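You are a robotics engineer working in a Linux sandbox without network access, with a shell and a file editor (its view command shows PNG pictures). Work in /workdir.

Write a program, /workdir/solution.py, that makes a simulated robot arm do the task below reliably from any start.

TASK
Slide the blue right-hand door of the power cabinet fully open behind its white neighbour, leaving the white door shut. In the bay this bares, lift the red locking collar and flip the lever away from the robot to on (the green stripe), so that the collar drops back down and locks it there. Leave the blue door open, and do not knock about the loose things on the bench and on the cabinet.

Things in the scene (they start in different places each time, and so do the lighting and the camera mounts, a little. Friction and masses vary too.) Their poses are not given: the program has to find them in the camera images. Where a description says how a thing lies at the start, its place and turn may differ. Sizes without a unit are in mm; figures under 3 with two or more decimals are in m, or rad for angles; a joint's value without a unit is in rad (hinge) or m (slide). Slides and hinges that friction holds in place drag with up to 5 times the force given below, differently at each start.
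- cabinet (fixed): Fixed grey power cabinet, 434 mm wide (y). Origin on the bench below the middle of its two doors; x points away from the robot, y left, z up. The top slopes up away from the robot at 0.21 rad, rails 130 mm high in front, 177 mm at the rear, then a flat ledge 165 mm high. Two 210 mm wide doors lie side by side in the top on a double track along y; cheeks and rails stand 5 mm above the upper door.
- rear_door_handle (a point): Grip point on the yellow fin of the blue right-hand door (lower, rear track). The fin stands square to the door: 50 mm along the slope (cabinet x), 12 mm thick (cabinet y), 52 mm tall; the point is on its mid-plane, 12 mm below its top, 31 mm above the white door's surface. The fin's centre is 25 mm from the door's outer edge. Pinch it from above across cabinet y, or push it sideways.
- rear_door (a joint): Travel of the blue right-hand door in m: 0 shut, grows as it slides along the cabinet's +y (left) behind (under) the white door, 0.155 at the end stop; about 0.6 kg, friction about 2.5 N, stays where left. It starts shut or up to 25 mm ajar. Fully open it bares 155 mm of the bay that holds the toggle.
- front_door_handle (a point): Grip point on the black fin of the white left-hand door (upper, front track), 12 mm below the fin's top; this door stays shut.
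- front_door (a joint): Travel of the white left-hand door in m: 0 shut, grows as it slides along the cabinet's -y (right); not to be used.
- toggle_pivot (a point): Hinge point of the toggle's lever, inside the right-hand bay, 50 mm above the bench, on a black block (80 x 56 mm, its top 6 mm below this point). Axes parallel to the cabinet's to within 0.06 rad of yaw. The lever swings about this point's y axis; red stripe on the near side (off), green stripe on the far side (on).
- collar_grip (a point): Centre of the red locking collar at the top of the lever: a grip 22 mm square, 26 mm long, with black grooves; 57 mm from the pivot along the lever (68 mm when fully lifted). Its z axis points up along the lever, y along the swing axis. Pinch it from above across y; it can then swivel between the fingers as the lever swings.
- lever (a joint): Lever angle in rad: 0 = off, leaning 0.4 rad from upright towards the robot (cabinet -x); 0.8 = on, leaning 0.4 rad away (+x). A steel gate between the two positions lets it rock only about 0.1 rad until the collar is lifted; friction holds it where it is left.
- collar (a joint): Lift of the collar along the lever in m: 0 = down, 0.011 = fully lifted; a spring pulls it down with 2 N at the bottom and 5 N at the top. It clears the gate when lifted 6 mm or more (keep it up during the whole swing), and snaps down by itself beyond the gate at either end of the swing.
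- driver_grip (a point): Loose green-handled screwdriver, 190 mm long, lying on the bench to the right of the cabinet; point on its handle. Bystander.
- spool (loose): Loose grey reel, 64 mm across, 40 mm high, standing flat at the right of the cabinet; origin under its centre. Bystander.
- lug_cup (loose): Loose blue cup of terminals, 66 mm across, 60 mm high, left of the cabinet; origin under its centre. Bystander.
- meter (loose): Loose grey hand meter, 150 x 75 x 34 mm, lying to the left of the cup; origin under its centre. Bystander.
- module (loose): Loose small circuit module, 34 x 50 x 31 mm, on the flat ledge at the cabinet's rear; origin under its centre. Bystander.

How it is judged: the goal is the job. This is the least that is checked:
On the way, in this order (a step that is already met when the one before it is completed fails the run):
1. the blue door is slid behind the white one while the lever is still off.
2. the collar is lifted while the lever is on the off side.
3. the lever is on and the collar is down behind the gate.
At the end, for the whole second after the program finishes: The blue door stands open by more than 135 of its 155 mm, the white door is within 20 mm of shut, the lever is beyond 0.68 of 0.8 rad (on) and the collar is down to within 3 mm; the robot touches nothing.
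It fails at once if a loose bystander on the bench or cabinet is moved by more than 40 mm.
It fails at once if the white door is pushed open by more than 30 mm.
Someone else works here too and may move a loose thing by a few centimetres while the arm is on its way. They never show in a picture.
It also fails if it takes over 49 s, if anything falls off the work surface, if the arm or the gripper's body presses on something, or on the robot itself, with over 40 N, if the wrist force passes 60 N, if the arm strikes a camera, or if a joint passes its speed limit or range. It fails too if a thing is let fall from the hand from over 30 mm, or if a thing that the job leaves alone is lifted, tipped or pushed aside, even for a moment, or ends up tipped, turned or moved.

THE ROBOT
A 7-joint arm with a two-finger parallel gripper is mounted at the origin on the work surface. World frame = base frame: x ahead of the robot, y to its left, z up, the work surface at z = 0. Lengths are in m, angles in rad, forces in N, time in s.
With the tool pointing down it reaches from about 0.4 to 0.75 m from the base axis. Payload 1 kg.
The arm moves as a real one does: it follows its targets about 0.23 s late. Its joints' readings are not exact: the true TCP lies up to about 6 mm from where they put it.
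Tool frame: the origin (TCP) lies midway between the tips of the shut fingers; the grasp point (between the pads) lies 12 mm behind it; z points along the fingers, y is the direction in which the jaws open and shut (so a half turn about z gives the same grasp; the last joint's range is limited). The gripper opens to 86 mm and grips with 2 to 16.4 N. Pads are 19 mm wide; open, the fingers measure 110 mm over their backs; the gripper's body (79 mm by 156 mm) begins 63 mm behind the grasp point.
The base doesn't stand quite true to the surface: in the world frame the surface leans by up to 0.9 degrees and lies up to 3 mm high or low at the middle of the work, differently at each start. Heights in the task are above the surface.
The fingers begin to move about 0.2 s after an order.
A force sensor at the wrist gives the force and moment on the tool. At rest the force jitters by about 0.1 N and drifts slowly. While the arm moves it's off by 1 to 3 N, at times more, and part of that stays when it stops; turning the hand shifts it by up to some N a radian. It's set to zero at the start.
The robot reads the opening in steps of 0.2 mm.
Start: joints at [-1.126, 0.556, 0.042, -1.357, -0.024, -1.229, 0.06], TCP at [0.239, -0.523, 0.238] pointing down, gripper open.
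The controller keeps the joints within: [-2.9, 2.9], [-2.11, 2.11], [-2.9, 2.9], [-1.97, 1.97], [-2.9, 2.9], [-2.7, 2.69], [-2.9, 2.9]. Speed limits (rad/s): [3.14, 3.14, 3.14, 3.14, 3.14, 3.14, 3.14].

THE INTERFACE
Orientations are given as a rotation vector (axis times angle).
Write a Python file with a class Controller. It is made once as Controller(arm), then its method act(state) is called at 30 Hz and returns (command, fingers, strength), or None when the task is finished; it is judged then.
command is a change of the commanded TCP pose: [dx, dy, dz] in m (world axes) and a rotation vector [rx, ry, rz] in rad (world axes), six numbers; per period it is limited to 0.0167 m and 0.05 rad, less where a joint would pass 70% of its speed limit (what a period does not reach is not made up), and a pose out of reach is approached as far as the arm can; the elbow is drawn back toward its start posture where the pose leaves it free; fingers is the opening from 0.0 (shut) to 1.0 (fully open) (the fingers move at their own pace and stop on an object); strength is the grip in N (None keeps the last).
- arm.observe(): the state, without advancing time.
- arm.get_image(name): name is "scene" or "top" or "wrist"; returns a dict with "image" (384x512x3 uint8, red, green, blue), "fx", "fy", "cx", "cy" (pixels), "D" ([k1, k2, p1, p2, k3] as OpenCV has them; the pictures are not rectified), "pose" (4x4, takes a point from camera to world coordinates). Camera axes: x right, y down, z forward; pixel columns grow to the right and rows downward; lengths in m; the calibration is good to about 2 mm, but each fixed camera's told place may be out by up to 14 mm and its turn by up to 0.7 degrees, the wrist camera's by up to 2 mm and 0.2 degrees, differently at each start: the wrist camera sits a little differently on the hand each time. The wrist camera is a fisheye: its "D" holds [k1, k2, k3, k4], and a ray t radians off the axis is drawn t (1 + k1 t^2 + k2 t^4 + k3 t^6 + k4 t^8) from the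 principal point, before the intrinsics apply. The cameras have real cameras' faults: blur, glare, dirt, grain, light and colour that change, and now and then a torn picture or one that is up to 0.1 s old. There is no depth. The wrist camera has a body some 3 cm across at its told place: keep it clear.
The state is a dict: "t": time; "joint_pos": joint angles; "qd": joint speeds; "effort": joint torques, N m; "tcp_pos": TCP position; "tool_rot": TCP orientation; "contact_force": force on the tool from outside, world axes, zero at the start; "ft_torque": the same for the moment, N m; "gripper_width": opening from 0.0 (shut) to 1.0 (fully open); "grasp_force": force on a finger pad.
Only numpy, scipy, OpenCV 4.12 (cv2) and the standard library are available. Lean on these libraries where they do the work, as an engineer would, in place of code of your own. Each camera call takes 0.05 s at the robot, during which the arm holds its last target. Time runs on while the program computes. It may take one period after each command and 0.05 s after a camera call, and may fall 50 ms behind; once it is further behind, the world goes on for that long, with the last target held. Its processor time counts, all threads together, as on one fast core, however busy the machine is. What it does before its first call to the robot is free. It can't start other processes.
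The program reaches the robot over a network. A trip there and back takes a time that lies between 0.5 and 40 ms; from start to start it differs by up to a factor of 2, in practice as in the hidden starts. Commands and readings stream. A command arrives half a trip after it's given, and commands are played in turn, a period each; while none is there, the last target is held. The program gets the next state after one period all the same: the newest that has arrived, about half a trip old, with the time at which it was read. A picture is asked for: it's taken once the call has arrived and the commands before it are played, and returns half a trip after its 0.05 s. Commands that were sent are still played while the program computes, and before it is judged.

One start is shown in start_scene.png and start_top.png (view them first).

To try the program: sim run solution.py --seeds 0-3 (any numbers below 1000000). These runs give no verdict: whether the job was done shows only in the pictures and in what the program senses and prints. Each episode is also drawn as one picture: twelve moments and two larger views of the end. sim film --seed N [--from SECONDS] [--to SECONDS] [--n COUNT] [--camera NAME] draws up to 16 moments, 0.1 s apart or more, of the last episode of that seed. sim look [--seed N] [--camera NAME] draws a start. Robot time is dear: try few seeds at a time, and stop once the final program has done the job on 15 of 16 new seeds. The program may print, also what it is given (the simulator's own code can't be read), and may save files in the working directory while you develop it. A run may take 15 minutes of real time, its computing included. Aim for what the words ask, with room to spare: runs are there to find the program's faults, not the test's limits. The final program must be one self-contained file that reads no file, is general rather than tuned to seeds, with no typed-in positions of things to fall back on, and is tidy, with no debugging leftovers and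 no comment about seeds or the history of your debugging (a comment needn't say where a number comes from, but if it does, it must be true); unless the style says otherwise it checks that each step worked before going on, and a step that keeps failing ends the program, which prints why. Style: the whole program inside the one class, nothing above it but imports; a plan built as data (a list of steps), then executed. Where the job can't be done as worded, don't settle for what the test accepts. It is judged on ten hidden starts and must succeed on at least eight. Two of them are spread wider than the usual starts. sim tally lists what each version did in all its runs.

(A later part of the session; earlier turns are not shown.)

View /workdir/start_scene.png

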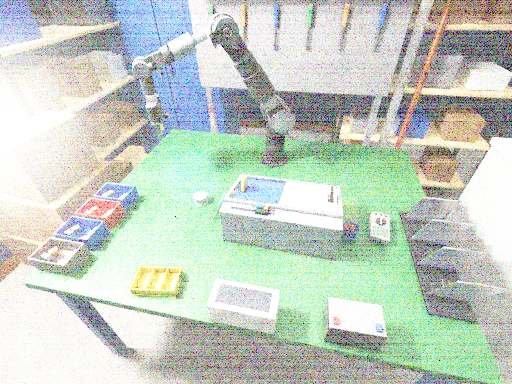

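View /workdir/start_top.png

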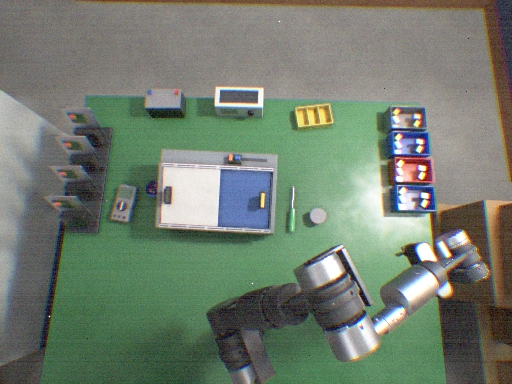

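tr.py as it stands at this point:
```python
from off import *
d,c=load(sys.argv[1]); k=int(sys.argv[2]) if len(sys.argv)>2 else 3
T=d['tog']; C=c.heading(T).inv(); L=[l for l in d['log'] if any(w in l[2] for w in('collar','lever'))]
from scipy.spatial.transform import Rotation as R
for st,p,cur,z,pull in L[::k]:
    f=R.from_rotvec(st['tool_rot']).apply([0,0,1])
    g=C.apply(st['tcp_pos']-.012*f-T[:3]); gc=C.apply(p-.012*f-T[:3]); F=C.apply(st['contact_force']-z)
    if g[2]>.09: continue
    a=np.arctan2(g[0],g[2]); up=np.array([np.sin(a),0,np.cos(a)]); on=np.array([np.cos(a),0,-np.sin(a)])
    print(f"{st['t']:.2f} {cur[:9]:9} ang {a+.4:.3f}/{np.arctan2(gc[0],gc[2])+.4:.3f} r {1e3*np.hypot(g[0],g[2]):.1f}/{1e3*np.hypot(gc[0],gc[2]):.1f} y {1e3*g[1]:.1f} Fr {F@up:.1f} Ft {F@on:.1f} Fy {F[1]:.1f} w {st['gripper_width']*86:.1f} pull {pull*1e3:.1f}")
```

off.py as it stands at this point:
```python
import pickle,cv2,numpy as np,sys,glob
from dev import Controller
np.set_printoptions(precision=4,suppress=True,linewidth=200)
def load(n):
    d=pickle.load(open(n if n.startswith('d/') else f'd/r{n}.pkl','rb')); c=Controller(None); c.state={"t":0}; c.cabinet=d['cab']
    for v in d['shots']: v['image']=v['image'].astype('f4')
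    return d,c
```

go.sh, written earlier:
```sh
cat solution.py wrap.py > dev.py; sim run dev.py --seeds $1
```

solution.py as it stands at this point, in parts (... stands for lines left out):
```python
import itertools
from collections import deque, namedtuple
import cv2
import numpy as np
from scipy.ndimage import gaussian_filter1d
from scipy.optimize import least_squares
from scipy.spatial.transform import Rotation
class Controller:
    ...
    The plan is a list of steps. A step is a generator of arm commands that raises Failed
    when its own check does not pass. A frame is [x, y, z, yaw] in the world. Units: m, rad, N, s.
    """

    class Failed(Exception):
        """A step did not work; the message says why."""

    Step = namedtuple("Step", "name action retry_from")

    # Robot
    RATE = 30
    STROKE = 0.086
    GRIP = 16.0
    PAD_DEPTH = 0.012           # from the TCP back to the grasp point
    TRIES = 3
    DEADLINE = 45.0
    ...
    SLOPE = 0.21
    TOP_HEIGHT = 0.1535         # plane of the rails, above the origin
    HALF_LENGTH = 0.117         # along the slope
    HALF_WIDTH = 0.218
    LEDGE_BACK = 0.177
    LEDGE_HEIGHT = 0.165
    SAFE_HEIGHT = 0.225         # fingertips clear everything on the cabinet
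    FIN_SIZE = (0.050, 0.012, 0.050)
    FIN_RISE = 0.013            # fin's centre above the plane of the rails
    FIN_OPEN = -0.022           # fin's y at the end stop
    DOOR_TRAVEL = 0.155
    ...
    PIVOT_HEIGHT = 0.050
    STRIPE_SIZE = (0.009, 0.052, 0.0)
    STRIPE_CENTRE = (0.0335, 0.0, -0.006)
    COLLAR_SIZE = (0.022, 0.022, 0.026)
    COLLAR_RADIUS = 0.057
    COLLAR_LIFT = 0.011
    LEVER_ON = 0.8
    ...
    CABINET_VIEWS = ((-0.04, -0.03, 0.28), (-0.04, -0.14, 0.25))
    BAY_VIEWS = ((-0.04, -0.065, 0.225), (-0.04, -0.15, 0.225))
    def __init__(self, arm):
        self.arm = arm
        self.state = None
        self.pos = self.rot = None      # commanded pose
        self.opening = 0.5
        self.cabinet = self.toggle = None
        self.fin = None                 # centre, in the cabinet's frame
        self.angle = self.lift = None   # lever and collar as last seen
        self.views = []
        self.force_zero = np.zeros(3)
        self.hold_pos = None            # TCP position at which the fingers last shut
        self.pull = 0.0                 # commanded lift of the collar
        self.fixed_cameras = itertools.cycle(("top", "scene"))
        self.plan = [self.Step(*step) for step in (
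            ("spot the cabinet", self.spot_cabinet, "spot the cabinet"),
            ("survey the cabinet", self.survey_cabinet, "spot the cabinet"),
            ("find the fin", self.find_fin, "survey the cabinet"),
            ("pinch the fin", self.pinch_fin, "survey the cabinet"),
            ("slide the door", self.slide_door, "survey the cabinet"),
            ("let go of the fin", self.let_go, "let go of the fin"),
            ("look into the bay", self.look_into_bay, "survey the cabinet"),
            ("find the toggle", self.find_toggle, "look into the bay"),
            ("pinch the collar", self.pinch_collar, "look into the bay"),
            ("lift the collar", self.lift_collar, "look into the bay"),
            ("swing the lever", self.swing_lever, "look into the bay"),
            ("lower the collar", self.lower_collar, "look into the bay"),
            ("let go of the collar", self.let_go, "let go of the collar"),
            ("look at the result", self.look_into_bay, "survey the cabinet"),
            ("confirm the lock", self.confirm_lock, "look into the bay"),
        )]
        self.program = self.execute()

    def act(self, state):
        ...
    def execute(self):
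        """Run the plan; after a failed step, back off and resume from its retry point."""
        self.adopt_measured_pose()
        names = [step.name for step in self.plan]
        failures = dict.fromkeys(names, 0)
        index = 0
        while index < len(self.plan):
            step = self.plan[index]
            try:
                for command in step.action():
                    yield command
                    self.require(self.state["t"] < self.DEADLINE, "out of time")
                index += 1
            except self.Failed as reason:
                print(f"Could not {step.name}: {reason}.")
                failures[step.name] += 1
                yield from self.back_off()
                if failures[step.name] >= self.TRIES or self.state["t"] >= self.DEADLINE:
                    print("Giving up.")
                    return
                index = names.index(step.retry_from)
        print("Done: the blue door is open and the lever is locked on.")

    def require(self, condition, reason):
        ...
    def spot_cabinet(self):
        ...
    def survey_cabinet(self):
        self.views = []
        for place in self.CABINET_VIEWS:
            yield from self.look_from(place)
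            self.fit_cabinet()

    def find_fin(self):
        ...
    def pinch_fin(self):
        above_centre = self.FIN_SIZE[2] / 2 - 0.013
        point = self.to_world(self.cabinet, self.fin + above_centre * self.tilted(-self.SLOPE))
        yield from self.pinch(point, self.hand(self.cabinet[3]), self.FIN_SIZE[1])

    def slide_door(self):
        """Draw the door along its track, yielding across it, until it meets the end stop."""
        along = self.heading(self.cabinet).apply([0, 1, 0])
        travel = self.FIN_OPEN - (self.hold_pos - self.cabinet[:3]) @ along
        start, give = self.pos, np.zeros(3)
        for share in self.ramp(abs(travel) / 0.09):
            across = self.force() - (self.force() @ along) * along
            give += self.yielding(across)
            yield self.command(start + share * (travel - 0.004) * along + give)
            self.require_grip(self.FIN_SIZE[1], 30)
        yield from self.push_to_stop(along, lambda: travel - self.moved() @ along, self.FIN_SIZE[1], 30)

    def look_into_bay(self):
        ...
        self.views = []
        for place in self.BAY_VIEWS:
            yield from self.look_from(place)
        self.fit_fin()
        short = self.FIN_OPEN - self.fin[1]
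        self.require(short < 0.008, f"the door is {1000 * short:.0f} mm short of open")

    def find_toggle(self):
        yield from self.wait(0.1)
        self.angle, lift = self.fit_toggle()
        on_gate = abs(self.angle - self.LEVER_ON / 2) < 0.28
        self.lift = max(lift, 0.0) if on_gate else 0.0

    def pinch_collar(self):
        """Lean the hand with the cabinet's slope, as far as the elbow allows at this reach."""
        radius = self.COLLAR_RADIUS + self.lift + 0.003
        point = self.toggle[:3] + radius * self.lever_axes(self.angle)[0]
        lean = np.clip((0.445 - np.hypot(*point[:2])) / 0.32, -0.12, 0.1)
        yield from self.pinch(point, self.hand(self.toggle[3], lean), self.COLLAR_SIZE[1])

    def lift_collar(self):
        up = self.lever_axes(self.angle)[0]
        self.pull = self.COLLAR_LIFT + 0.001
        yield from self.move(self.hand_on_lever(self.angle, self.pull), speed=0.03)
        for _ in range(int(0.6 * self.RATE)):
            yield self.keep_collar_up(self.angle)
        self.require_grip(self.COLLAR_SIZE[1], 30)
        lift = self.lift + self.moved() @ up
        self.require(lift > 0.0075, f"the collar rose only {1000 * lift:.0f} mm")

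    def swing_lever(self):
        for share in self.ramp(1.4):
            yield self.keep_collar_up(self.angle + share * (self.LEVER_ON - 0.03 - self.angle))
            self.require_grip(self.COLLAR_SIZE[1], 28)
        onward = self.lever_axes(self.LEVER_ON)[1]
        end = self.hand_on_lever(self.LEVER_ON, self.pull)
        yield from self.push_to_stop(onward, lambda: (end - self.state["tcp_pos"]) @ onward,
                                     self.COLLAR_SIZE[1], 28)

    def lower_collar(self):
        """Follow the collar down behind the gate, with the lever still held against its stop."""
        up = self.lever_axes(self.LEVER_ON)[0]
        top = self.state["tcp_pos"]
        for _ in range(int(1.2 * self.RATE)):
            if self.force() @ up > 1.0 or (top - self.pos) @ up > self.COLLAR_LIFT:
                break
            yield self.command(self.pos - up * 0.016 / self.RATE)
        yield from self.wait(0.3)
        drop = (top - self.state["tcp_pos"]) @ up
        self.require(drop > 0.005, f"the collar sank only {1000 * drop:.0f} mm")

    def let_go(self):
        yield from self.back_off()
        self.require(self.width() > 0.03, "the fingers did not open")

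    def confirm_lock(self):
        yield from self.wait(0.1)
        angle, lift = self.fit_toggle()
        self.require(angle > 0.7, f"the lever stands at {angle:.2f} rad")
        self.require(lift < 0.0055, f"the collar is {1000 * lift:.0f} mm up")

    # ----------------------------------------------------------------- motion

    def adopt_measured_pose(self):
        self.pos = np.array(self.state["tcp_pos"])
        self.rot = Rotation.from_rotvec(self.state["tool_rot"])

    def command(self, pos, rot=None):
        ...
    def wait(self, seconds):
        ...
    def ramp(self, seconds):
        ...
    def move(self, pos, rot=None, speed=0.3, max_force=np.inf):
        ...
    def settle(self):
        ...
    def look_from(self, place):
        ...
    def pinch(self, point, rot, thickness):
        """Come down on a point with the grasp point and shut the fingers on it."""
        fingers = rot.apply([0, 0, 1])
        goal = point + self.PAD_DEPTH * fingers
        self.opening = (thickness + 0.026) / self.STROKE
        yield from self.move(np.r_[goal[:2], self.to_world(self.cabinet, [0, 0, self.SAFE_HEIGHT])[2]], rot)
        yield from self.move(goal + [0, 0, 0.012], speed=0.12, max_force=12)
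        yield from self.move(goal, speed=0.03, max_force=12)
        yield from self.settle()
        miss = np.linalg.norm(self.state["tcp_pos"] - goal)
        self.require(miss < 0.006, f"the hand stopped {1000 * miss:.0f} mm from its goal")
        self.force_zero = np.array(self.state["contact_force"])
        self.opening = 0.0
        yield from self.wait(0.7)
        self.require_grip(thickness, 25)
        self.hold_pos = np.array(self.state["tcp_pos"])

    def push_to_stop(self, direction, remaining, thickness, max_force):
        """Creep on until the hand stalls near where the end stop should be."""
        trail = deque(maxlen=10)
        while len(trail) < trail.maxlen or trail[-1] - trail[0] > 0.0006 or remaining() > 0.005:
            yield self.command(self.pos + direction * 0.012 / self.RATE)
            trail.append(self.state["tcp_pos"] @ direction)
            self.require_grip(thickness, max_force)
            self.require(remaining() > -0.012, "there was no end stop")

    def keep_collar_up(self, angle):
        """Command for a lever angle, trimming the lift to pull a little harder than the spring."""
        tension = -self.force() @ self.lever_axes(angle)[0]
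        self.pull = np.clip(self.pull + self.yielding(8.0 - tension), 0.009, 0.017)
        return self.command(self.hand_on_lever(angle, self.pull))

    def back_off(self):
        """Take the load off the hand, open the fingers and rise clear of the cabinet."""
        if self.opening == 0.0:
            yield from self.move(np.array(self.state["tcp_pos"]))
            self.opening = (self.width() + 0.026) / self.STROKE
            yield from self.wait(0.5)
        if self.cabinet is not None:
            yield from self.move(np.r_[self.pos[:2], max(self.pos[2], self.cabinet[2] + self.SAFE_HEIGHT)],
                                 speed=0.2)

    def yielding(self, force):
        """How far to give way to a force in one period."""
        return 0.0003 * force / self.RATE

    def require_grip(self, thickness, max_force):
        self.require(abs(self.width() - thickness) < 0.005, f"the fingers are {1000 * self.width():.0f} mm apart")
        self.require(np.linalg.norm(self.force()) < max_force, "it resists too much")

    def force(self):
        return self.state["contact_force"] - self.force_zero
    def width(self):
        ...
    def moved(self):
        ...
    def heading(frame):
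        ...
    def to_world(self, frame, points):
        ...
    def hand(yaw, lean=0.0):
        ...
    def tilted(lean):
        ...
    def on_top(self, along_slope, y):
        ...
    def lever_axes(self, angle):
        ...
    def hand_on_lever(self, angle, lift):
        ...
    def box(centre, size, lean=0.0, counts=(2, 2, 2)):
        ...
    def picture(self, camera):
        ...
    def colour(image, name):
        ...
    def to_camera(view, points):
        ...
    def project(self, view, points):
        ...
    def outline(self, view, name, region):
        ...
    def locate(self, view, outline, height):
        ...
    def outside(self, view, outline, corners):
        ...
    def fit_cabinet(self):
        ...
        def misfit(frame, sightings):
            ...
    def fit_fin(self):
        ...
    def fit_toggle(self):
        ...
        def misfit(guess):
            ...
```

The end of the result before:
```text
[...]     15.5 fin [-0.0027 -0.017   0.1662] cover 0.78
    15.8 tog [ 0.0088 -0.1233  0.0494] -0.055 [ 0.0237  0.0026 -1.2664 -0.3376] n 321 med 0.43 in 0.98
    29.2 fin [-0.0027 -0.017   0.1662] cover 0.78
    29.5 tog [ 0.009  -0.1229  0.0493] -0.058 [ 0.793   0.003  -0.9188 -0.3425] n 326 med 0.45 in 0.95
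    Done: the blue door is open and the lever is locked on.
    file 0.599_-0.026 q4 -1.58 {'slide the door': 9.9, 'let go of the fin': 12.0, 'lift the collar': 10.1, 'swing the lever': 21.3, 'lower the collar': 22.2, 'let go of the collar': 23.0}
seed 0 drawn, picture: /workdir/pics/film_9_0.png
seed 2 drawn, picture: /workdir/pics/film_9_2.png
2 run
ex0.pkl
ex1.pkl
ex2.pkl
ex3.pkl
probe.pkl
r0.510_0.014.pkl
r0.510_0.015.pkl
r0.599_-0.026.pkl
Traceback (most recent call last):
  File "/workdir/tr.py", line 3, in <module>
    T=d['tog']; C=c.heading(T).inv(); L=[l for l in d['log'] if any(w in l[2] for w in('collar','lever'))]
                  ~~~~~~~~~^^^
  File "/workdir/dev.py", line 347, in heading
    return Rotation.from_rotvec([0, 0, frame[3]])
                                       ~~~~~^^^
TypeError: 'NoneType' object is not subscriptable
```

```bash
cd /workdir; python3 tr.py 0.510_0.015 4| head -60; echo; python3 tr.py 0.599_-0.026 4
```

```bash
cd /workdir; sim film --seed 2 --from 18 --to 27 --n 12 --camera wrist
```

```text
18.20 pinch the ang 0.134/0.069 r 88.4/72.0 y 1.6 Fr -0.9 Ft -0.5 Fy -1.8 w 48.0 pull 0.0
18.33 pinch the ang 0.100/0.061 r 79.1/70.5 y 1.8 Fr 0.8 Ft 0.4 Fy -0.4 w 48.0 pull 0.0
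18.47 pinch the ang 0.075/0.050 r 73.7/68.2 y 2.0 Fr -0.4 Ft -0.2 Fy -0.2 w 48.0 pull 0.0
18.60 pinch the ang 0.066/0.028 r 70.8/64.5 y 2.2 Fr 0.4 Ft -0.7 Fy -0.0 w 48.0 pull 0.0
18.73 pinch the ang 0.049/0.006 r 67.7/61.0 y 2.4 Fr 0.5 Ft -0.0 Fy -0.3 w 48.0 pull 0.0
18.87 pinch the ang 0.027/-0.005 r 64.3/59.4 y 1.2 Fr -0.0 Ft -0.7 Fy 0.3 w 48.0 pull 0.0
19.00 pinch the ang 0.006/-0.005 r 61.4/59.4 y 0.5 Fr -0.1 Ft -0.1 Fy -0.9 w 48.0 pull 0.0
19.13 pinch the ang -0.002/-0.005 r 60.1/59.4 y 0.2 Fr 0.2 Ft -0.1 Fy -0.5 w 48.0 pull 0.0
19.27 pinch the ang -0.004/-0.005 r 59.7/59.4 y 0.0 Fr 0.2 Ft -0.3 Fy -0.2 w 48.0 pull 0.0
19.40 pinch the ang -0.004/-0.005 r 59.6/59.4 y -0.1 Fr 0.1 Ft 0.1 Fy -0.1 w 48.0 pull 0.0
19.53 pinch the ang -0.005/-0.005 r 59.5/59.4 y -0.2 Fr 0.2 Ft 0.1 Fy 0.1 w 48.0 pull 0.0
19.67 pinch the ang -0.006/-0.005 r 59.5/59.4 y -0.2 Fr 0.2 Ft 0.1 Fy 0.2 w 32.6 pull 0.0
19.80 pinch the ang -0.006/-0.005 r 59.5/59.4 y -0.3 Fr 0.6 Ft 0.2 Fy 0.2 w 22.2 pull 0.0
19.93 pinch the ang -0.006/-0.005 r 59.5/59.4 y -0.3 Fr 0.4 Ft 0.2 Fy 0.2 w 22.2 pull 0.0
20.07 lift the  ang -0.006/-0.005 r 59.5/59.8 y -0.3 Fr 0.5 Ft 0.4 Fy 0.2 w 22.2 pull 12.0
20.20 lift the  ang -0.006/-0.005 r 59.5/62.5 y -0.4 Fr 0.7 Ft 0.4 Fy 0.4 w 22.2 pull 12.0
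20.33 lift the  ang -0.006/-0.005 r 59.5/66.4 y -0.4 Fr 0.3 Ft 0.3 Fy 1.1 w 22.2 pull 12.0
20.47 lift the  ang -0.006/-0.005 r 60.1/69.9 y -0.4 Fr -2.8 Ft 1.2 Fy 0.7 w 22.2 pull 12.0
20.60 lift the  ang -0.006/-0.005 r 64.7/71.5 y -0.4 Fr -4.1 Ft 2.1 Fy 0.7 w 22.2 pull 12.0
20.73 lift the  ang -0.005/-0.005 r 68.5/71.6 y -0.4 Fr -5.0 Ft 0.8 Fy 0.0 w 22.2 pull 12.1
20.87 lift the  ang -0.005/-0.005 r 70.4/71.7 y -0.4 Fr -5.2 Ft 1.6 Fy -0.2 w 22.2 pull 12.3
21.00 lift the  ang -0.004/-0.005 r 70.6/71.7 y -0.4 Fr -9.8 Ft 1.2 Fy -0.9 w 22.2 pull 12.2
21.13 lift the  ang -0.005/-0.005 r 70.7/71.6 y -0.4 Fr -11.6 Ft 1.2 Fy -1.0 w 22.2 pull 12.1
21.27 swing the ang -0.004/-0.003 r 70.7/71.4 y -0.4 Fr -11.6 Ft 1.3 Fy -0.9 w 22.2 pull 12.0
21.40 swing the ang -0.005/0.015 r 70.7/71.3 y -0.4 Fr -11.6 Ft 1.2 Fy -0.9 w 22.2 pull 11.8
21.53 swing the ang -0.004/0.048 r 70.7/71.1 y -0.4 Fr -12.2 Ft 1.4 Fy -0.9 w 22.2 pull 11.7
21.67 swing the ang -0.005/0.094 r 70.7/70.9 y -0.4 Fr -13.9 Ft 2.1 Fy -0.9 w 22.2 pull 11.5
21.80 swing the ang -0.002/0.151 r 70.8/70.5 y -0.3 Fr -20.0 Ft -0.1 Fy -1.7 w 22.2 pull 11.1
21.93 swing the ang 0.004/0.217 r 70.9/69.9 y -0.2 Fr -24.8 Ft -2.0 Fy -2.0 w 22.2 pull 10.5
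22.07 swing the ang 0.014/0.288 r 70.9/69.3 y -0.3 Fr -20.4 Ft -3.6 Fy -0.7 w 22.2 pull 9.9
22.20 swing the ang 0.073/0.362 r 71.0/69.0 y -0.4 Fr -8.9 Ft -5.3 Fy 0.5 w 22.2 pull 9.6
22.33 swing the ang 0.209/0.435 r 70.5/69.1 y -0.4 Fr -4.2 Ft -4.0 Fy 0.9 w 22.2 pull 9.7
22.47 swing the ang 0.308/0.507 r 69.2/69.1 y -0.4 Fr -4.0 Ft -5.7 Fy 0.1 w 22.2 pull 9.8
22.60 swing the ang 0.401/0.575 r 68.7/69.2 y -0.4 Fr -3.3 Ft -6.1 Fy -0.3 w 22.2 pull 10.0
22.73 swing the ang 0.479/0.636 r 68.6/69.4 y -0.4 Fr -3.1 Ft -5.5 Fy -0.3 w 22.2 pull 10.1
22.87 swing the ang 0.545/0.688 r 68.5/69.5 y -0.4 Fr -3.8 Ft -4.6 Fy 0.9 w 22.2 pull 10.3
23.00 swing the ang 0.605/0.728 r 68.6/69.6 y -0.3 Fr -3.8 Ft -5.6 Fy -0.4 w 22.2 pull 10.4
23.13 swing the ang 0.656/0.754 r 68.6/69.7 y -0.4 Fr -3.3 Ft -5.0 Fy 0.1 w 22.2 pull 10.6
23.27 swing the ang 0.696/0.763 r 68.7/69.9 y -0.4 Fr -3.6 Ft -5.2 Fy -0.3 w 22.2 pull 10.7
23.40 swing the ang 0.720/0.786 r 68.8/69.8 y -0.4 Fr -3.7 Ft -5.0 Fy -0.1 w 22.2 pull 10.7
23.53 swing the ang 0.739/0.809 r 68.9/69.8 y -0.3 Fr -4.1 Ft -4.8 Fy 0.3 w 22.2 pull 10.7
23.67 swing the ang 0.762/0.832 r 69.0/69.9 y -0.3 Fr -4.1 Ft -5.5 Fy -0.3 w 22.2 pull 10.7
23.80 swing the ang 0.785/0.855 r 69.0/69.9 y -0.3 Fr -3.7 Ft -4.6 Fy 0.2 w 22.2 pull 10.7
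23.93 swing the ang 0.808/0.877 r 69.0/70.0 y -0.3 Fr -3.7 Ft -4.4 Fy -0.2 w 22.2 pull 10.7
24.07 swing the ang 0.831/0.900 r 69.1/70.2 y -0.3 Fr -4.3 Ft -5.0 Fy 0.1 w 22.2 pull 10.7
24.20 swing the ang 0.838/0.923 r 68.3/70.4 y -0.3 Fr -3.4 Ft -6.7 Fy 0.0 w 22.2 pull 10.7
24.33 swing the ang 0.842/0.946 r 67.4/70.6 y -0.3 Fr -3.0 Ft -8.9 Fy -0.1 w 22.2 pull 10.7
24.47 lower the ang 0.847/0.956 r 66.4/69.1 y -0.3 Fr -3.0 Ft -10.9 Fy -0.1 w 22.2 pull 10.7
24.60 lower the ang 0.850/0.961 r 65.2/67.1 y -0.3 Fr -2.5 Ft -12.2 Fy 0.5 w 22.2 pull 10.7
24.73 lower the ang 0.852/0.967 r 64.1/65.0 y -0.3 Fr -2.8 Ft -13.0 Fy 0.2 w 22.2 pull 10.7
24.87 lower the ang 0.855/0.973 r 62.9/62.9 y -0.3 Fr -2.7 Ft -14.7 Fy 0.4 w 22.2 pull 10.7
25.00 lower the ang 0.859/0.976 r 62.4/61.8 y -0.3 Fr 1.0 Ft -18.6 Fy 0.6 w 22.2 pull 10.7
25.13 lower the ang 0.866/0.975 r 62.3/61.8 y -0.3 Fr 4.8 Ft -21.1 Fy 0.9 w 22.2 pull 10.7
25.27 lower the ang 0.868/0.973 r 62.3/61.8 y -0.3 Fr 6.1 Ft -22.4 Fy 1.0 w 22.2 pull 10.7
25.40 lower the ang 0.869/0.929 r 62.3/61.9 y -0.4 Fr 6.6 Ft -22.8 Fy 1.3 w 22.2 pull 10.7
25.53 lower the ang 0.870/0.877 r 62.2/62.2 y -0.4 Fr 8.7 Ft -23.2 Fy 1.5 w 22.2 pull 10.7
25.67 lower the ang 0.871/0.868 r 62.2/62.3 y -0.4 Fr 11.2 Ft -23.0 Fy 1.9 w 22.2 pull 10.7
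25.80 lower the ang 0.866/0.867 r 62.3/62.3 y -0.4 Fr 7.7 Ft -18.3 Fy 1.7 w 22.2 pull 10.7
25.93 lower the ang 0.996/0.862 r 68.3/62.1 y -0.8 Fr 2.5 Ft 2.1 Fy -0.6 w 32.0 pull 10.7
26.07 lower the ang 0.950/0.863 r 65.2/62.1 y -0.4 Fr 0.9 Ft -0.0 Fy -0.3 w 46.8 pull 10.7

17.52 pinch the ang 0.145/0.088 r 87.3/72.2 y -0.1 Fr -0.0 Ft -0.4 Fy 0.5 w 48.0 pull 0.0
17.66 pinch the ang 0.115/0.083 r 78.6/71.0 y -0.1 Fr -0.0 Ft -0.7 Fy -0.5 w 48.0 pull 0.0
17.79 pinch the ang 0.097/0.069 r 74.0/68.2 y -0.2 Fr -0.3 Ft -0.3 Fy -0.3 w 48.0 pull 0.0
17.93 pinch the ang 0.089/0.048 r 71.3/64.3 y -0.3 Fr 0.0 Ft -0.4 Fy -0.2 w 48.0 pull 0.0
18.06 pinch the ang 0.071/0.028 r 67.9/61.1 y -0.2 Fr 0.1 Ft 0.3 Fy -0.4 w 48.0 pull 0.0
18.19 pinch the ang 0.049/0.023 r 64.3/60.2 y -0.2 Fr -0.3 Ft 0.6 Fy -0.5 w 48.0 pull 0.0
18.32 pinch the ang 0.031/0.023 r 61.7/60.2 y -0.1 Fr -0.1 Ft 0.4 Fy 0.0 w 48.0 pull 0.0
18.46 pinch the ang 0.027/0.023 r 60.7/60.2 y -0.2 Fr -0.1 Ft 0.1 Fy 0.1 w 48.0 pull 0.0
18.59 pinch the ang 0.026/0.023 r 60.4/60.2 y -0.2 Fr -0.2 Ft -0.1 Fy 0.0 w 48.0 pull 0.0
18.73 pinch the ang 0.025/0.023 r 60.3/60.2 y -0.2 Fr 0.0 Ft 0.1 Fy 0.1 w 48.0 pull 0.0
18.86 pinch the ang 0.024/0.023 r 60.2/60.2 y -0.2 Fr -0.0 Ft 0.0 Fy 0.1 w 46.8 pull 0.0
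18.99 pinch the ang 0.024/0.023 r 60.2/60.2 y -0.2 Fr -0.0 Ft 0.0 Fy 0.2 w 26.7 pull 0.0
19.12 pinch the ang 0.024/0.023 r 60.2/60.2 y -0.1 Fr 0.2 Ft 0.0 Fy -0.1 w 22.2 pull 0.0
19.26 pinch the ang 0.023/0.023 r 60.2/60.2 y -0.1 Fr 0.3 Ft -0.1 Fy -0.1 w 22.2 pull 0.0
19.39 lift the  ang 0.024/0.023 r 60.2/61.2 y -0.1 Fr 0.3 Ft -0.0 Fy -0.0 w 22.2 pull 12.0
19.52 lift the  ang 0.024/0.023 r 60.2/64.6 y -0.1 Fr 0.3 Ft -0.0 Fy -0.1 w 22.2 pull 12.0
19.66 lift the  ang 0.023/0.023 r 60.2/68.7 y -0.1 Fr 0.2 Ft 0.8 Fy 0.1 w 22.2 pull 12.0
19.79 lift the  ang 0.021/0.023 r 61.0/71.7 y -0.1 Fr -3.0 Ft 2.2 Fy -0.9 w 22.2 pull 12.0
19.93 lift the  ang 0.020/0.024 r 66.3/72.3 y -0.1 Fr -4.2 Ft 1.0 Fy -1.0 w 22.2 pull 12.1
20.06 lift the  ang 0.020/0.024 r 69.6/72.4 y -0.1 Fr -4.8 Ft 1.4 Fy -1.5 w 22.2 pull 12.2
20.19 lift the  ang 0.019/0.024 r 71.1/72.5 y -0.1 Fr -5.4 Ft 1.4 Fy -1.7 w 22.2 pull 12.3
20.32 lift the  ang 0.020/0.024 r 71.3/72.5 y -0.1 Fr -8.6 Ft 1.3 Fy -2.5 w 22.2 pull 12.3
20.46 lift the  ang 0.019/0.024 r 71.3/72.5 y -0.1 Fr -9.7 Ft 1.3 Fy -2.6 w 22.2 pull 12.3
20.59 swing the ang 0.020/0.032 r 71.3/72.4 y -0.1 Fr -9.8 Ft 1.3 Fy -2.8 w 22.2 pull 12.2
20.73 swing the ang 0.019/0.057 r 71.3/72.3 y -0.1 Fr -10.2 Ft 1.5 Fy -2.7 w 22.2 pull 12.1
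20.86 swing the ang 0.019/0.096 r 71.4/72.2 y -0.1 Fr -11.2 Ft 1.8 Fy -3.3 w 22.2 pull 12.0
20.99 swing the ang 0.020/0.145 r 71.4/72.0 y -0.0 Fr -14.1 Ft 1.5 Fy -3.7 w 22.2 pull 11.9
21.12 swing the ang 0.024/0.204 r 71.6/71.6 y 0.1 Fr -21.0 Ft -0.7 Fy -3.8 w 22.2 pull 11.5
21.26 swing the ang 0.032/0.270 r 71.6/71.1 y 0.0 Fr -18.3 Ft -2.6 Fy -2.8 w 22.2 pull 11.0
21.39 swing the ang 0.047/0.341 r 71.5/70.8 y -0.1 Fr -13.3 Ft -4.9 Fy -1.4 w 22.2 pull 10.7
21.52 swing the ang 0.188/0.410 r 72.3/70.8 y -0.1 Fr -6.8 Ft -3.5 Fy -0.2 w 22.2 pull 10.7
21.66 swing the ang 0.292/0.480 r 71.7/70.8 y -0.1 Fr -4.1 Ft -5.0 Fy -0.2 w 22.2 pull 10.7
21.79 swing the ang 0.378/0.547 r 70.8/70.9 y -0.1 Fr -5.0 Ft -4.7 Fy -0.7 w 22.2 pull 10.9
21.93 swing the ang 0.460/0.609 r 70.6/71.0 y -0.1 Fr -4.1 Ft -4.0 Fy -0.3 w 22.2 pull 11.0
22.06 swing the ang 0.534/0.663 r 70.6/71.1 y -0.1 Fr -3.9 Ft -3.6 Fy -0.8 w 22.2 pull 11.1
22.19 swing the ang 0.600/0.708 r 70.8/71.2 y -0.1 Fr -3.9 Ft -4.4 Fy -0.4 w 22.2 pull 11.3
22.32 swing the ang 0.656/0.740 r 70.9/71.3 y -0.1 Fr -3.8 Ft -4.1 Fy -0.7 w 22.2 pull 11.4
22.46 swing the ang 0.699/0.757 r 71.0/71.4 y -0.1 Fr -4.3 Ft -4.3 Fy -1.0 w 22.2 pull 11.6
22.59 swing the ang 0.730/0.770 r 71.1/71.5 y -0.1 Fr -4.5 Ft -4.0 Fy -1.2 w 22.2 pull 11.6
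22.73 swing the ang 0.747/0.793 r 71.2/71.4 y -0.1 Fr -4.5 Ft -4.3 Fy -0.5 w 22.2 pull 11.6
22.86 swing the ang 0.767/0.815 r 71.3/71.4 y -0.1 Fr -4.7 Ft -4.3 Fy -0.5 w 22.2 pull 11.6
22.99 swing the ang 0.789/0.837 r 71.3/71.5 y -0.1 Fr -4.8 Ft -4.4 Fy -0.8 w 22.2 pull 11.6
23.12 swing the ang 0.811/0.860 r 71.4/71.6 y -0.1 Fr -4.2 Ft -4.5 Fy -0.9 w 22.2 pull 11.6
23.26 swing the ang 0.825/0.882 r 71.2/71.7 y -0.1 Fr -4.5 Ft -5.2 Fy -0.6 w 22.2 pull 11.6
23.39 swing the ang 0.829/0.905 r 70.3/71.9 y -0.1 Fr -4.0 Ft -7.4 Fy 0.2 w 22.2 pull 11.6
23.52 lower the ang 0.833/0.918 r 69.4/70.9 y -0.1 Fr -3.9 Ft -9.9 Fy 0.1 w 22.2 pull 11.6
23.66 lower the ang 0.837/0.923 r 68.4/68.8 y -0.1 Fr -3.7 Ft -11.1 Fy 0.2 w 22.2 pull 11.6
23.79 lower the ang 0.839/0.927 r 67.2/66.7 y -0.1 Fr -3.0 Ft -12.2 Fy 0.3 w 22.2 pull 11.6
23.93 lower the ang 0.841/0.931 r 66.4/64.6 y -0.1 Fr -3.4 Ft -13.4 Fy 0.2 w 22.2 pull 11.6
24.06 lower the ang 0.843/0.936 r 65.5/62.5 y -0.2 Fr -3.0 Ft -15.0 Fy 0.9 w 22.2 pull 11.6
24.19 lower the ang 0.845/0.940 r 63.5/60.4 y -0.1 Fr -2.2 Ft -15.3 Fy 0.4 w 22.2 pull 11.6
24.32 lower the ang 0.849/0.944 r 63.4/58.8 y -0.1 Fr 1.3 Ft -18.3 Fy 1.1 w 22.2 pull 11.6
24.46 lower the ang 0.853/0.943 r 63.3/58.8 y -0.1 Fr 3.6 Ft -20.2 Fy 1.5 w 22.2 pull 11.6
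24.59 lower the ang 0.856/0.943 r 63.3/58.8 y -0.1 Fr 5.4 Ft -21.4 Fy 1.8 w 22.2 pull 11.6
24.73 let go of ang 0.857/0.916 r 63.3/60.1 y -0.1 Fr 5.8 Ft -21.9 Fy 1.8 w 22.2 pull 11.6
24.86 let go of ang 0.857/0.871 r 63.3/62.4 y -0.1 Fr 6.4 Ft -21.9 Fy 1.8 w 22.2 pull 11.6
24.99 let go of ang 0.857/0.857 r 63.3/63.3 y -0.1 Fr 7.2 Ft -21.7 Fy 1.9 w 22.2 pull 11.6
25.12 let go of ang 0.855/0.856 r 63.3/63.3 y -0.1 Fr 5.6 Ft -19.3 Fy 1.3 w 22.2 pull 11.6
25.26 let go of ang 0.995/0.851 r 69.5/63.1 y -0.1 Fr 2.2 Ft 4.7 Fy -1.5 w 27.1 pull 11.6
25.39 let go of ang 0.963/0.853 r 67.4/63.1 y 1.8 Fr 0.3 Ft 1.4 Fy 0.0 w 45.5 pull 11.6
25.52 let go of ang 0.917/0.842 r 65.1/64.8 y 2.0 Fr 0.0 Ft -0.5 Fy 0.0 w 48.0 pull 11.6
25.66 let go of ang 0.885/0.771 r 64.6/76.5 y 1.9 Fr 0.2 Ft -0.0 Fy -0.1 w 48.2 pull 11.6
25.79 let go of ang 0.821/0.691 r 67.2/96.8 y 1.1 Fr -0.6 Ft 0.0 Fy -0.1 w 48.2 pull 11.6
25.93 let go of ang 0.724/0.630 r 77.2/122.1 y 0.7 Fr -1.8 Ft 1.0 Fy -0.1 w 48.2 pull 11.6
Exception ignored on flushing sys.stdout:
BrokenPipeError: [Errno 32] Broken pipe
```

```text
picture: /workdir/pics/part_0_2.png
```

View /workdir/pics/part_0_2.png

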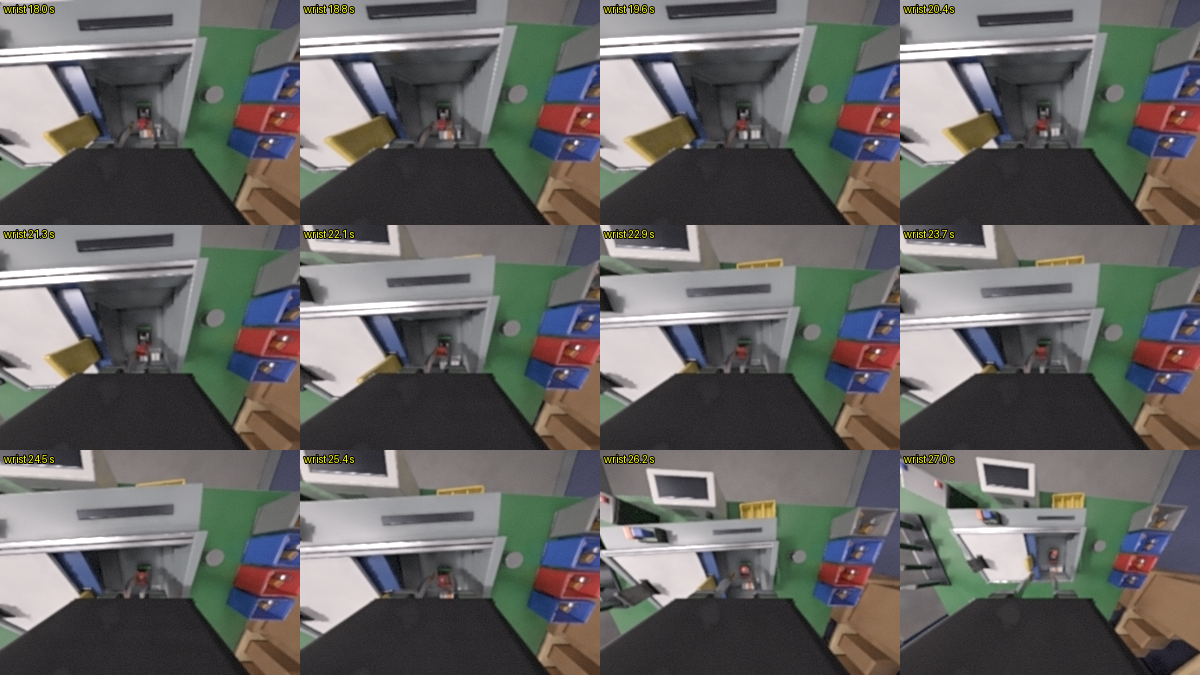

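```bash
cd /workdir; cat > t10.py <<'E'
from off import *
d,c=load('0.510_0.015')
L=[l for l in d['log'] if 19.9<l[0]['t']<26.3]; q0=L[0][0]['joint_pos']; p0=L[0][1]; C=c.heading(d['tog']).inv()
for st,p,cur,z,_ in L[::3]: print('%.2f'%st['t'],(C.apply(p-p0)*1e3).round(1)[::2],(C.apply(st['tcp_pos']-p0)*1e3).round(1)[::2],((st['joint_pos']-q0)*1e3).round(1)[1::2],st['effort'][1::2].round(1),C.apply(st['contact_force']-z).round(1)[::2])
E
python3 t10.py
```

```text
19.93 [0. 0.] [-0.1  0. ] [0. 0. 0.] [-15.1   3.6   0.9] [0.1 0.4]
20.03 [-0.   0.1] [-0.1  0. ] [ 0.  0. -0.] [-15.    3.6   0.8] [0.1 0.7]
20.13 [-0.6  1.4] [-0.1  0. ] [ 0.1  0.1 -0. ] [-15.1   3.7   0.8] [0.1 0.9]
20.23 [-1.6  3.7] [-0.1  0. ] [0.1 0.1 0. ] [-18.7   3.4   0.5] [0.1 0.6]
20.33 [-2.8  6.5] [-0.1  0. ] [0.1 0.1 0.1] [-28.3   3.1  -0.6] [0.2 0.4]
20.43 [-3.9  9. ] [-0.2  0.1] [ 0.3  0.6 -0.7] [-39.6   2.4  -1.2] [ 2.1 -1.8]
20.53 [-4.6 10.7] [-1.2  2.7] [-5.3 -0.  -5.9] [-37.5   2.6  -1.4] [ 2.6 -2.1]
20.63 [-4.8 11.1] [-2.5  5.8] [-12.9  -1.4 -11.8] [-36.5   2.7  -1.4] [ 3.3 -3.4]
20.73 [-4.8 11.2] [-3.6  8.4] [-18.8  -2.4 -16.3] [-36.    2.9  -1.4] [ 2.7 -4.3]
20.83 [-4.8 11.3] [-4.1  9.8] [-22.1  -3.  -19. ] [-36.4   2.9  -1.4] [ 3.2 -3.7]
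20.93 [-4.9 11.3] [-4.4 10.3] [-23.4  -3.4 -19.5] [-37.4   3.2  -1.6] [ 4.1 -5.9]
21.03 [-4.8 11.3] [-4.4 10.4] [-23.6  -3.5 -19.5] [-39.    3.   -1.9] [ 5.3 -8.9]
21.13 [-4.8 11.2] [-4.4 10.4] [-23.7  -3.6 -19.4] [-39.4   3.   -2. ] [  5.7 -10.1]
21.23 [-4.7 11.1] [-4.4 10.4] [-23.7  -3.6 -19.4] [-39.3   3.   -2. ] [  5.8 -10.2]
21.33 [-4.1 11.2] [-4.4 10.4] [-23.7  -3.6 -19.4] [-39.    3.1  -2. ] [  5.9 -10.2]
21.43 [-2.9 11.6] [-4.4 10.4] [-23.7  -3.6 -19.4] [-38.1   3.7  -2. ] [  5.7 -10.3]
21.53 [-1.1 12.2] [-4.4 10.4] [-23.7  -3.5 -19.7] [-36.4   5.3  -2.1] [  6.1 -10.7]
21.63 [ 1.2 12.8] [-4.4 10.4] [-23.6  -3.2 -20.2] [-33.7   8.3  -2.4] [  7.  -11.6]
21.73 [ 4.  13.4] [-4.4 10.5] [-23.1  -1.9 -22.4] [-29.9   9.4  -2.4] [  7.6 -14.4]
21.83 [ 7.1 13.9] [-4.3 10.6] [-22.2   1.1 -27. ] [-24.8  10.9  -2.3] [  8.1 -20.4]
21.93 [10.6 14.1] [-4.  10.9] [-20.8   5.3 -33.3] [-23.7  12.3  -2.1] [  7.7 -23.7]
22.03 [14.3 14.2] [-3.6 11. ] [-18.1  12.1 -43. ] [-23.5  13.   -1.4] [  4.9 -21.6]
22.13 [18.1 14.2] [-3.  11.2] [-14.8  20.2 -54.2] [-22.1  14.5  -0.4] [  1.4 -17.3]
22.23 [21.9 14.4] [ 3.  13.6] [-12.   36.  -63.7] [-17.6  13.6   0.6] [-3.3 -5.9]
22.33 [25.7 14.4] [ 9.9 14.6] [ -6.5  51.3 -67.5] [-17.6  13.7   0.8] [-3.1 -4.9]
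22.43 [29.5 14.2] [15.2 14.4] [  0.4  64.3 -71.5] [-18.5  14.3   1. ] [-4.8 -4.7]
22.53 [33.1 13.9] [20.3 14.2] [  6.9  77.  -75.5] [-18.6  14.4   1.1] [-4.9 -4.1]
22.63 [36.5 13.4] [25.  14.1] [ 13.   88.9 -79.6] [-18.7  14.4   1.1] [-5.7 -3.5]
22.73 [39.6 12.8] [28.8 13.8] [ 18.9  99.7 -84.4] [-18.8  14.4   1.2] [-5.7 -2.6]
22.83 [42.3 12.2] [32.2 13.4] [ 24.4 109.5 -88.8] [-18.9  14.5   1.2] [-5.1 -3.4]
22.93 [44.5 11.6] [35.4 12.9] [ 29.8 118.6 -92.6] [-19.1  14.4   1.2] [-6.4 -2.4]
23.03 [46.3 11.1] [38.2 12.3] [ 34.7 126.7 -95.7] [-19.2  14.4   1.3] [-6.1 -2.3]
23.13 [47.5 10.8] [40.7 11.8] [ 39.2 133.7 -98.1] [-19.4  14.4   1.3] [-5.7 -2. ]
23.23 [48.1 10.7] [42.8 11.3] [  42.9  139.3 -100. ] [-19.6  14.3   1.3] [-6.1 -2. ]
23.33 [48.9 10.4] [44.3 10.9] [  45.6  143.6 -101.5] [-19.8  14.3   1.3] [-5.8 -1.9]
23.43 [50.   9.9] [45.3 10.6] [  47.4  146.4 -102.6] [-19.5  14.5   1.3] [-5.9 -1.7]
23.53 [51.1  9.5] [46.3 10.4] [  49.2  149.  -103.4] [-19.4  14.4   1.4] [-5.9 -2.3]
23.63 [52.2  9. ] [47.4 10. ] [  51.2  151.8 -104. ] [-19.5  14.4   1.3] [-5.6 -2. ]
23.73 [53.3  8.5] [48.5  9.6] [  53.3  154.6 -104.6] [-19.5  14.4   1.3] [-5.9 -1.4]
23.83 [54.4  8.1] [49.6  9.2] [  55.5  157.5 -105.1] [-19.5  14.3   1.3] [-5.4 -1.5]
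23.93 [55.5  7.6] [50.7  8.8] [  57.7  160.4 -105.7] [-19.5  14.3   1.3] [-5.5 -1.7]
24.03 [56.6  7.1] [51.9  8.3] [  59.9  163.3 -106.3] [-19.6  14.3   1.3] [-6.3 -1.7]
24.13 [57.8  6.7] [52.4  7.8] [  62.   165.8 -108.2] [-19.5  14.5   1.6] [-6.8 -0.9]
24.23 [58.9  6.2] [52.2  7. ] [  64.2  167.6 -110.9] [-19.4  15.2   1.8] [-7.6 -0. ]
24.33 [60.   5.7] [52.1  6.3] [  66.3  169.5 -113.7] [-19.2  15.6   2.2] [-9.3  1.1]
24.43 [59.9  4.6] [52.   5.5] [  68.4  171.3 -116.4] [-19.1  16.1   2.5] [-10.6   1.8]
24.53 [59.3  3.1] [51.8  4.7] [  70.4  172.7 -118.6] [-19.1  16.3   2.8] [-11.8   2.7]
24.63 [58.7  1.7] [51.4  3.8] [  72.2  172.8 -118.9] [-19.1  15.9   3.5] [-12.2   2.6]
24.73 [58.   0.2] [51.2  3. ] [  73.6  172.8 -119.1] [-18.8  14.3   4.8] [-12.9   3.1]
24.83 [57.4 -1.3] [50.9  2.2] [  75.   172.3 -118.1] [-18.7  12.1   5.1] [-13.9   3.7]
24.93 [56.8 -2.8] [50.7  1.4] [  76.2  171.7 -116.9] [-18.5  10.4   5.6] [-15.5   6.7]
25.03 [56.8 -2.8] [50.9  1.2] [  76.1  170.7 -114.4] [-15.8   9.9   5.8] [-16.1  10.5]
25.13 [56.8 -2.8] [51.2  1.1] [  76.   169.5 -111.6] [-14.4   9.5   6. ] [-16.7  13.8]
25.23 [56.8 -2.8] [51.3  1. ] [  75.8  168.8 -110.1] [-13.6   9.2   6. ] [-17.1  15.3]
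25.33 [55.8 -2.1] [51.3  0.9] [  75.7  168.4 -109.1] [-13.5   9.2   6. ] [-17.4  15.8]
25.43 [53.7 -0.6] [51.4  0.9] [  75.6  168.  -108.4] [-16.2   8.9   6. ] [-17.3  16.4]
25.53 [51.8  0.6] [51.4  0.9] [  75.3  167.1 -106.9] [-24.1   8.2   5.8] [-16.7  18.2]
25.63 [51.3  1. ] [51.5  0.8] [  74.8  165.7 -104.4] [-33.6   7.1   5.4] [-15.7  20.6]
25.73 [51.3  1. ] [51.3  0.9] [  73.3  163.  -100.9] [-32.5   7.    4.9] [-14.2  17.3]
25.83 [51.3  1. ] [51.2  1. ] [ 72.2 160.9 -98.2] [-33.7   6.9   4.4] [-12.3  14.7]
25.93 [51.3  1. ] [62.   1.9] [ 74.4 165.4 -70.9] [-39.    4.3  -0.5] [3.1 0.9]
26.03 [51.3  1. ] [58.3  0.9] [ 73.4 160.6 -74.3] [-41.5   3.4  -0.3] [1.5 0.2]
26.13 [51.3  1.4] [55.7  1.1] [ 70.8 156.3 -76.8] [-38.4   4.3  -0.5] [0.5 0. ]
26.23 [51.3  7.8] [53.9  1. ] [ 69.3 153.2 -78. ] [-39.5   4.2  -0.5] [-0.1  0.1]
```

```bash
cd /workdir; python3 - <<'E'
s=open('solution.py').read()
def rep(a,b):
    global s
    assert s.count(a)==1,a
    s=s.replace(a,b)
a=s.index('        self.plan = ['); b=s.index('        self.program =')
s=s[:a]+'''        step = self.Step
        self.plan = [
            step("spot the cabinet", self.spot_cabinet, "spot the cabinet"),
            step("survey the cabinet", self.survey_cabinet, "spot the cabinet"),
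            step("find the fin", self.find_fin, "survey the cabinet"),
            step("pinch the fin", self.pinch_fin, "survey the cabinet"),
            step("slide the door", self.slide_door, "survey the cabinet"),
            step("let go of the fin", self.let_go, "let go of the fin"),
            step("look into the bay", self.look_into_bay, "survey the cabinet"),
            step("find the toggle", self.find_toggle, "look into the bay"),
            step("pinch the collar", self.pinch_collar, "look into the bay", skip_if=self.locked_on),
            step("lift the collar", self.lift_collar, "look into the bay", skip_if=self.locked_on),
            step("swing the lever", self.swing_lever, "look into the bay", skip_if=self.locked_on),
            step("let the collar drop", self.let_go, "let the collar drop"),
            step("look at the result", self.look_into_bay, "survey the cabinet"),
            step("confirm the lock", self.confirm_lock, "look into the bay"),
        ]
'''+s[b:]
rep('"name action retry_from")','"name action retry_from skip_if", defaults=[None])')
rep('''                for command in step.action():
                    yield command
                    self.require(self.state["t"] < self.DEADLINE, "out of time")
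''','''                if not (step.skip_if and step.skip_if()):
                    for command in step.action():
                        yield command
                        self.require(self.state["t"] < self.DEADLINE, "out of time")
''')
a=s.index('    def find_toggle'); b=s.index('    def pinch_collar')
s=s[:a]+'''    def find_toggle(self):
        """The collar starts down, so the first sight of it sets the zero for its lift."""
        yield from self.wait(0.1)
        self.angle, lift = self.fit_toggle()
        if self.lift_zero is None:
            self.lift_zero = lift
        self.lift = max(lift - self.lift_zero, 0.0)

'''+s[b:]
rep('''        self.views = []
        self.force_zero''','''        self.lift_zero = None           # lift seen while the collar is down
        self.views = []
        self.force_zero''')
a=s.index('    def lift_collar'); b=s.index('    def let_go')
s=s[:a]+'''    def lift_collar(self):
        """Lift to just short of the top stop, where the stiff arm would pull the pads off."""
        self.pull = self.COLLAR_LIFT - 0.001
        yield from self.move(self.hand_on_lever(self.angle, self.pull), speed=0.03, max_force=30)
        yield from self.wait(0.5)
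        self.require_grip(self.COLLAR_SIZE[1])
        lift = self.lift + self.moved() @ self.lever_axes(self.angle)[0]
        self.require(lift > 0.007, f"the collar rose only {1000 * lift:.0f} mm")

    def swing_lever(self):
        """Follow the lever's arc to its stop, pulling a little harder than the collar's spring."""
        for share in self.ramp(2.2):
            angle = self.angle + share * (self.LEVER_ON - self.angle)
            tension = -self.force() @ self.lever_axes(angle)[0]
            self.pull = np.clip(self.pull + self.yielding(6.5 - tension), 0.0085, 0.014)
            yield self.command(self.hand_on_lever(angle, self.pull))
            self.require_grip(self.COLLAR_SIZE[1])
        onward = self.lever_axes(self.LEVER_ON)[1]
        end = self.hand_on_lever(self.LEVER_ON, self.pull)
        yield from self.push_to_stop(onward, lambda: (end - self.state["tcp_pos"]) @ onward, self.COLLAR_SIZE[1])

'''+s[b:]
a=s.index('    def confirm_lock'); b=s.index('    # ----------------------------------------------------------------- motion')
s=s[:a]+'''    def confirm_lock(self):
        yield from self.find_toggle()
        self.require(self.locked_on(), f"lever at {self.angle:.2f} rad, collar {1000 * self.lift:.0f} mm up")

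    def locked_on(self):
        return self.angle > 0.72 and self.lift < 0.004

'''+s[b:]
a=s.index('    def keep_collar_up'); b=s.index('    def back_off')
s=s[:a]+s[b:]
rep('self.require_grip(self.FIN_SIZE[1], 30)','self.require_grip(self.FIN_SIZE[1])')
rep('self.FIN_SIZE[1], 30)','self.FIN_SIZE[1])')
rep('self.require_grip(thickness, 25)','self.require_grip(thickness)')
rep('remaining, thickness, max_force)','remaining, thickness)')
rep('self.require_grip(thickness, max_force)','self.require_grip(thickness)')
rep('def require_grip(self, thickness, max_force)','def require_grip(self, thickness)')
rep('< max_force, "it resists too much"','< self.MAX_FORCE, "it resists too much"')
rep('max_force=30','max_force=self.MAX_FORCE')
rep('    TRIES = 3\n','    MAX_FORCE = 32.0\n    TRIES = 3\n')
rep('0.0003 * force','0.0004 * force')
open('solution.py','w').write(s)
E
sh go.sh 0,1,3,4
```

```text
seed 0: ran (31.32 s, 0.12 s of it while the program computed)
  peaks (forces smoothed over 0.04 s; joint_speed as a share of its limit): {'wrist_N': 14.95, 'joint_speed': 0.25}
  printed:
    3.8 cab [ 0.511   0.0149 -0.0011 -0.3421] [-0.013   0.0129 -0.0011  0.0079] n 100 med 0.26 in 1.00
    5.7 cab [ 0.5105  0.0146 -0.0009 -0.342 ] [-0.0005 -0.0003  0.0002  0.0001] n 199 med 0.32 in 0.99
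    6.0 fin [-0.0027 -0.165   0.1662] cover 0.91
    16.2 fin [-0.0027 -0.021   0.1662] cover 0.75
    16.5 tog [ 0.0153 -0.1202  0.049 ] 0.027 [-0.0007  0.0003 -0.5295 -0.0271] n 322 med 0.33 in 1.00
    29.7 fin [-0.0027 -0.021   0.1662] cover 0.76
    30.0 tog [ 0.0154 -0.12    0.0499] 0.02 [ 0.7931  0.0004 -0.395  -0.1718] n 350 med 0.32 in 0.98
    Done: the blue door is open and the lever is locked on.
    file 0.510_0.015 q4 -1.91 {'survey the cabinet': 4.2, 'slide the door': 9.0, 'let go of the fin': 11.1, 'lift the collar': 5.3, 'swing the lever': 16.0, 'let the collar drop': 12.2}
seed 1: ran (42.53 s, 0.14 s of it while the program computed)
  peaks (forces smoothed over 0.04 s; joint_speed as a share of its limit): {'wrist_N': 13.7, 'joint_speed': 0.16}
  printed:
    3.9 cab [ 0.5249  0.012  -0.0058  0.1632] [ 0.0009 -0.008  -0.0058  0.0032] n 107 med 0.17 in 0.99
    5.7 cab [ 0.5244  0.012  -0.0056  0.1637] [-0.0005  0.0001  0.0002  0.0005] n 211 med 0.24 in 1.00
    6.0 fin [-0.0027 -0.161   0.1662] cover 0.89
    15.9 fin [-0.0027 -0.018   0.1662] cover 0.89
    16.2 tog [-0.0007 -0.1296  0.0505] -0.019 [ 0.0346  0.0025 -1.1122 -0.08  ] n 322 med 0.35 in 0.98
    Could not lift the collar: the collar rose only 6 mm.
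    25.2 fin [-0.0027 -0.018   0.1662] cover 0.89
    25.5 tog [-0.0007 -0.1294  0.0498] -0.013 [ 0.0246  0.0018 -0.9536 -0.0242] n 322 med 0.36 in 0.99
    Could not lift the collar: the collar rose only 7 mm.
    34.6 fin [-0.0027 -0.018   0.1662] cover 0.89
    34.9 tog [-0.0007 -0.1294  0.0498] -0.011 [ 0.0266  0.0019 -0.9698 -0.0646] n 317 med 0.36 in 1.00
    Could not lift the collar: the collar rose only 6 mm.
    Giving up.
    file 0.524_0.012 q4 -1.75 {'survey the cabinet': 5.4, 'pinch the fin': 5.7, 'slide the door': 11.9, 'let go of the fin': 13.8, 'pinch the collar': 6.6, 'lift the collar': 8.0}
seed 3: ran (30.94 s, 0.14 s of it while the program computed)
  peaks (forces smoothed over 0.04 s; joint_speed as a share of its limit): {'wrist_N': 15.09, 'joint_speed': 0.17}
  printed:
    3.5 cab [ 0.5529 -0.0862 -0.0061  0.2031] [-0.0071  0.0198 -0.0061  0.0131] n 101 med 0.17 in 0.98
    5.2 cab [ 0.5528 -0.086  -0.0059  0.2027] [-0.0001  0.0002  0.0001 -0.0003] n 210 med 0.21 in 0.98
    5.5 fin [-0.0027 -0.172   0.1662] cover 0.88
    15.8 fin [-0.0027 -0.017   0.1662] cover 0.80
    16.0 tog [-0.0065 -0.1292  0.0476] -0.047 [ 0.0428  0.002  -0.7472 -0.1178] n 323 med 0.40 in 0.98
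    29.4 fin [-0.0027 -0.018   0.1662] cover 0.82
    29.6 tog [-0.0063 -0.1291  0.0495] -0.042 [ 0.7787  0.0019 -0.4312 -0.2266] n 410 med 0.42 in 1.00
    Done: the blue door is open and the lever is locked on.
    file 0.553_-0.086 q4 -1.58 {'survey the cabinet': 4.5, 'slide the door': 11.2, 'let go of the fin': 13.3, 'pinch the collar': 5.3, 'lift the collar': 6.9, 'swing the lever': 16.8, 'let the collar drop': 11.4}
seed 4: ran (32.32 s, 0.13 s of it while the program computed)
  peaks (forces smoothed over 0.04 s; joint_speed as a share of its limit): {'wrist_N': 20.46, 'joint_speed': 0.17}
  printed:
    3.7 cab [ 0.5645 -0.0321 -0.0044 -0.1588] [ 0.0045  0.0079 -0.0044  0.0412] n 107 med 0.21 in 0.98
    5.6 cab [ 0.5644 -0.0314 -0.0045 -0.1586] [-0.0001  0.0007 -0.0001  0.0002] n 217 med 0.27 in 0.97
    5.9 fin [-0.0027 -0.17    0.1662] cover 0.87
    16.9 fin [-0.0027 -0.018   0.1662] cover 0.90
    17.2 tog [ 0.0086 -0.1296  0.0508] -0.042 [ 0.0612  0.0049 -0.8863  0.1722] n 329 med 0.37 in 0.99
    30.8 fin [-0.0027 -0.019   0.1662] cover 0.91
    31.0 tog [ 0.0086 -0.1299  0.0507] -0.044 [ 0.8028  0.001  -0.5382  0.0577] n 349 med 0.42 in 0.97
    Done: the blue door is open and the lever is locked on.
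    file 0.564_-0.031 q4 -1.70 {'slide the door': 18.8, 'let go of the fin': 21.0, 'pinch the collar': 5.6, 'lift the collar': 6.1, 'swing the lever': 14.4, 'let the collar drop': 12.9}
seed 0 drawn, picture: /workdir/pics/film_13_0.png
seed 1 drawn, picture: /workdir/pics/film_13_1.png
seed 3 drawn, picture: /workdir/pics/film_13_3.png
seed 4 drawn, picture: /workdir/pics/film_13_4.png
4 run
```

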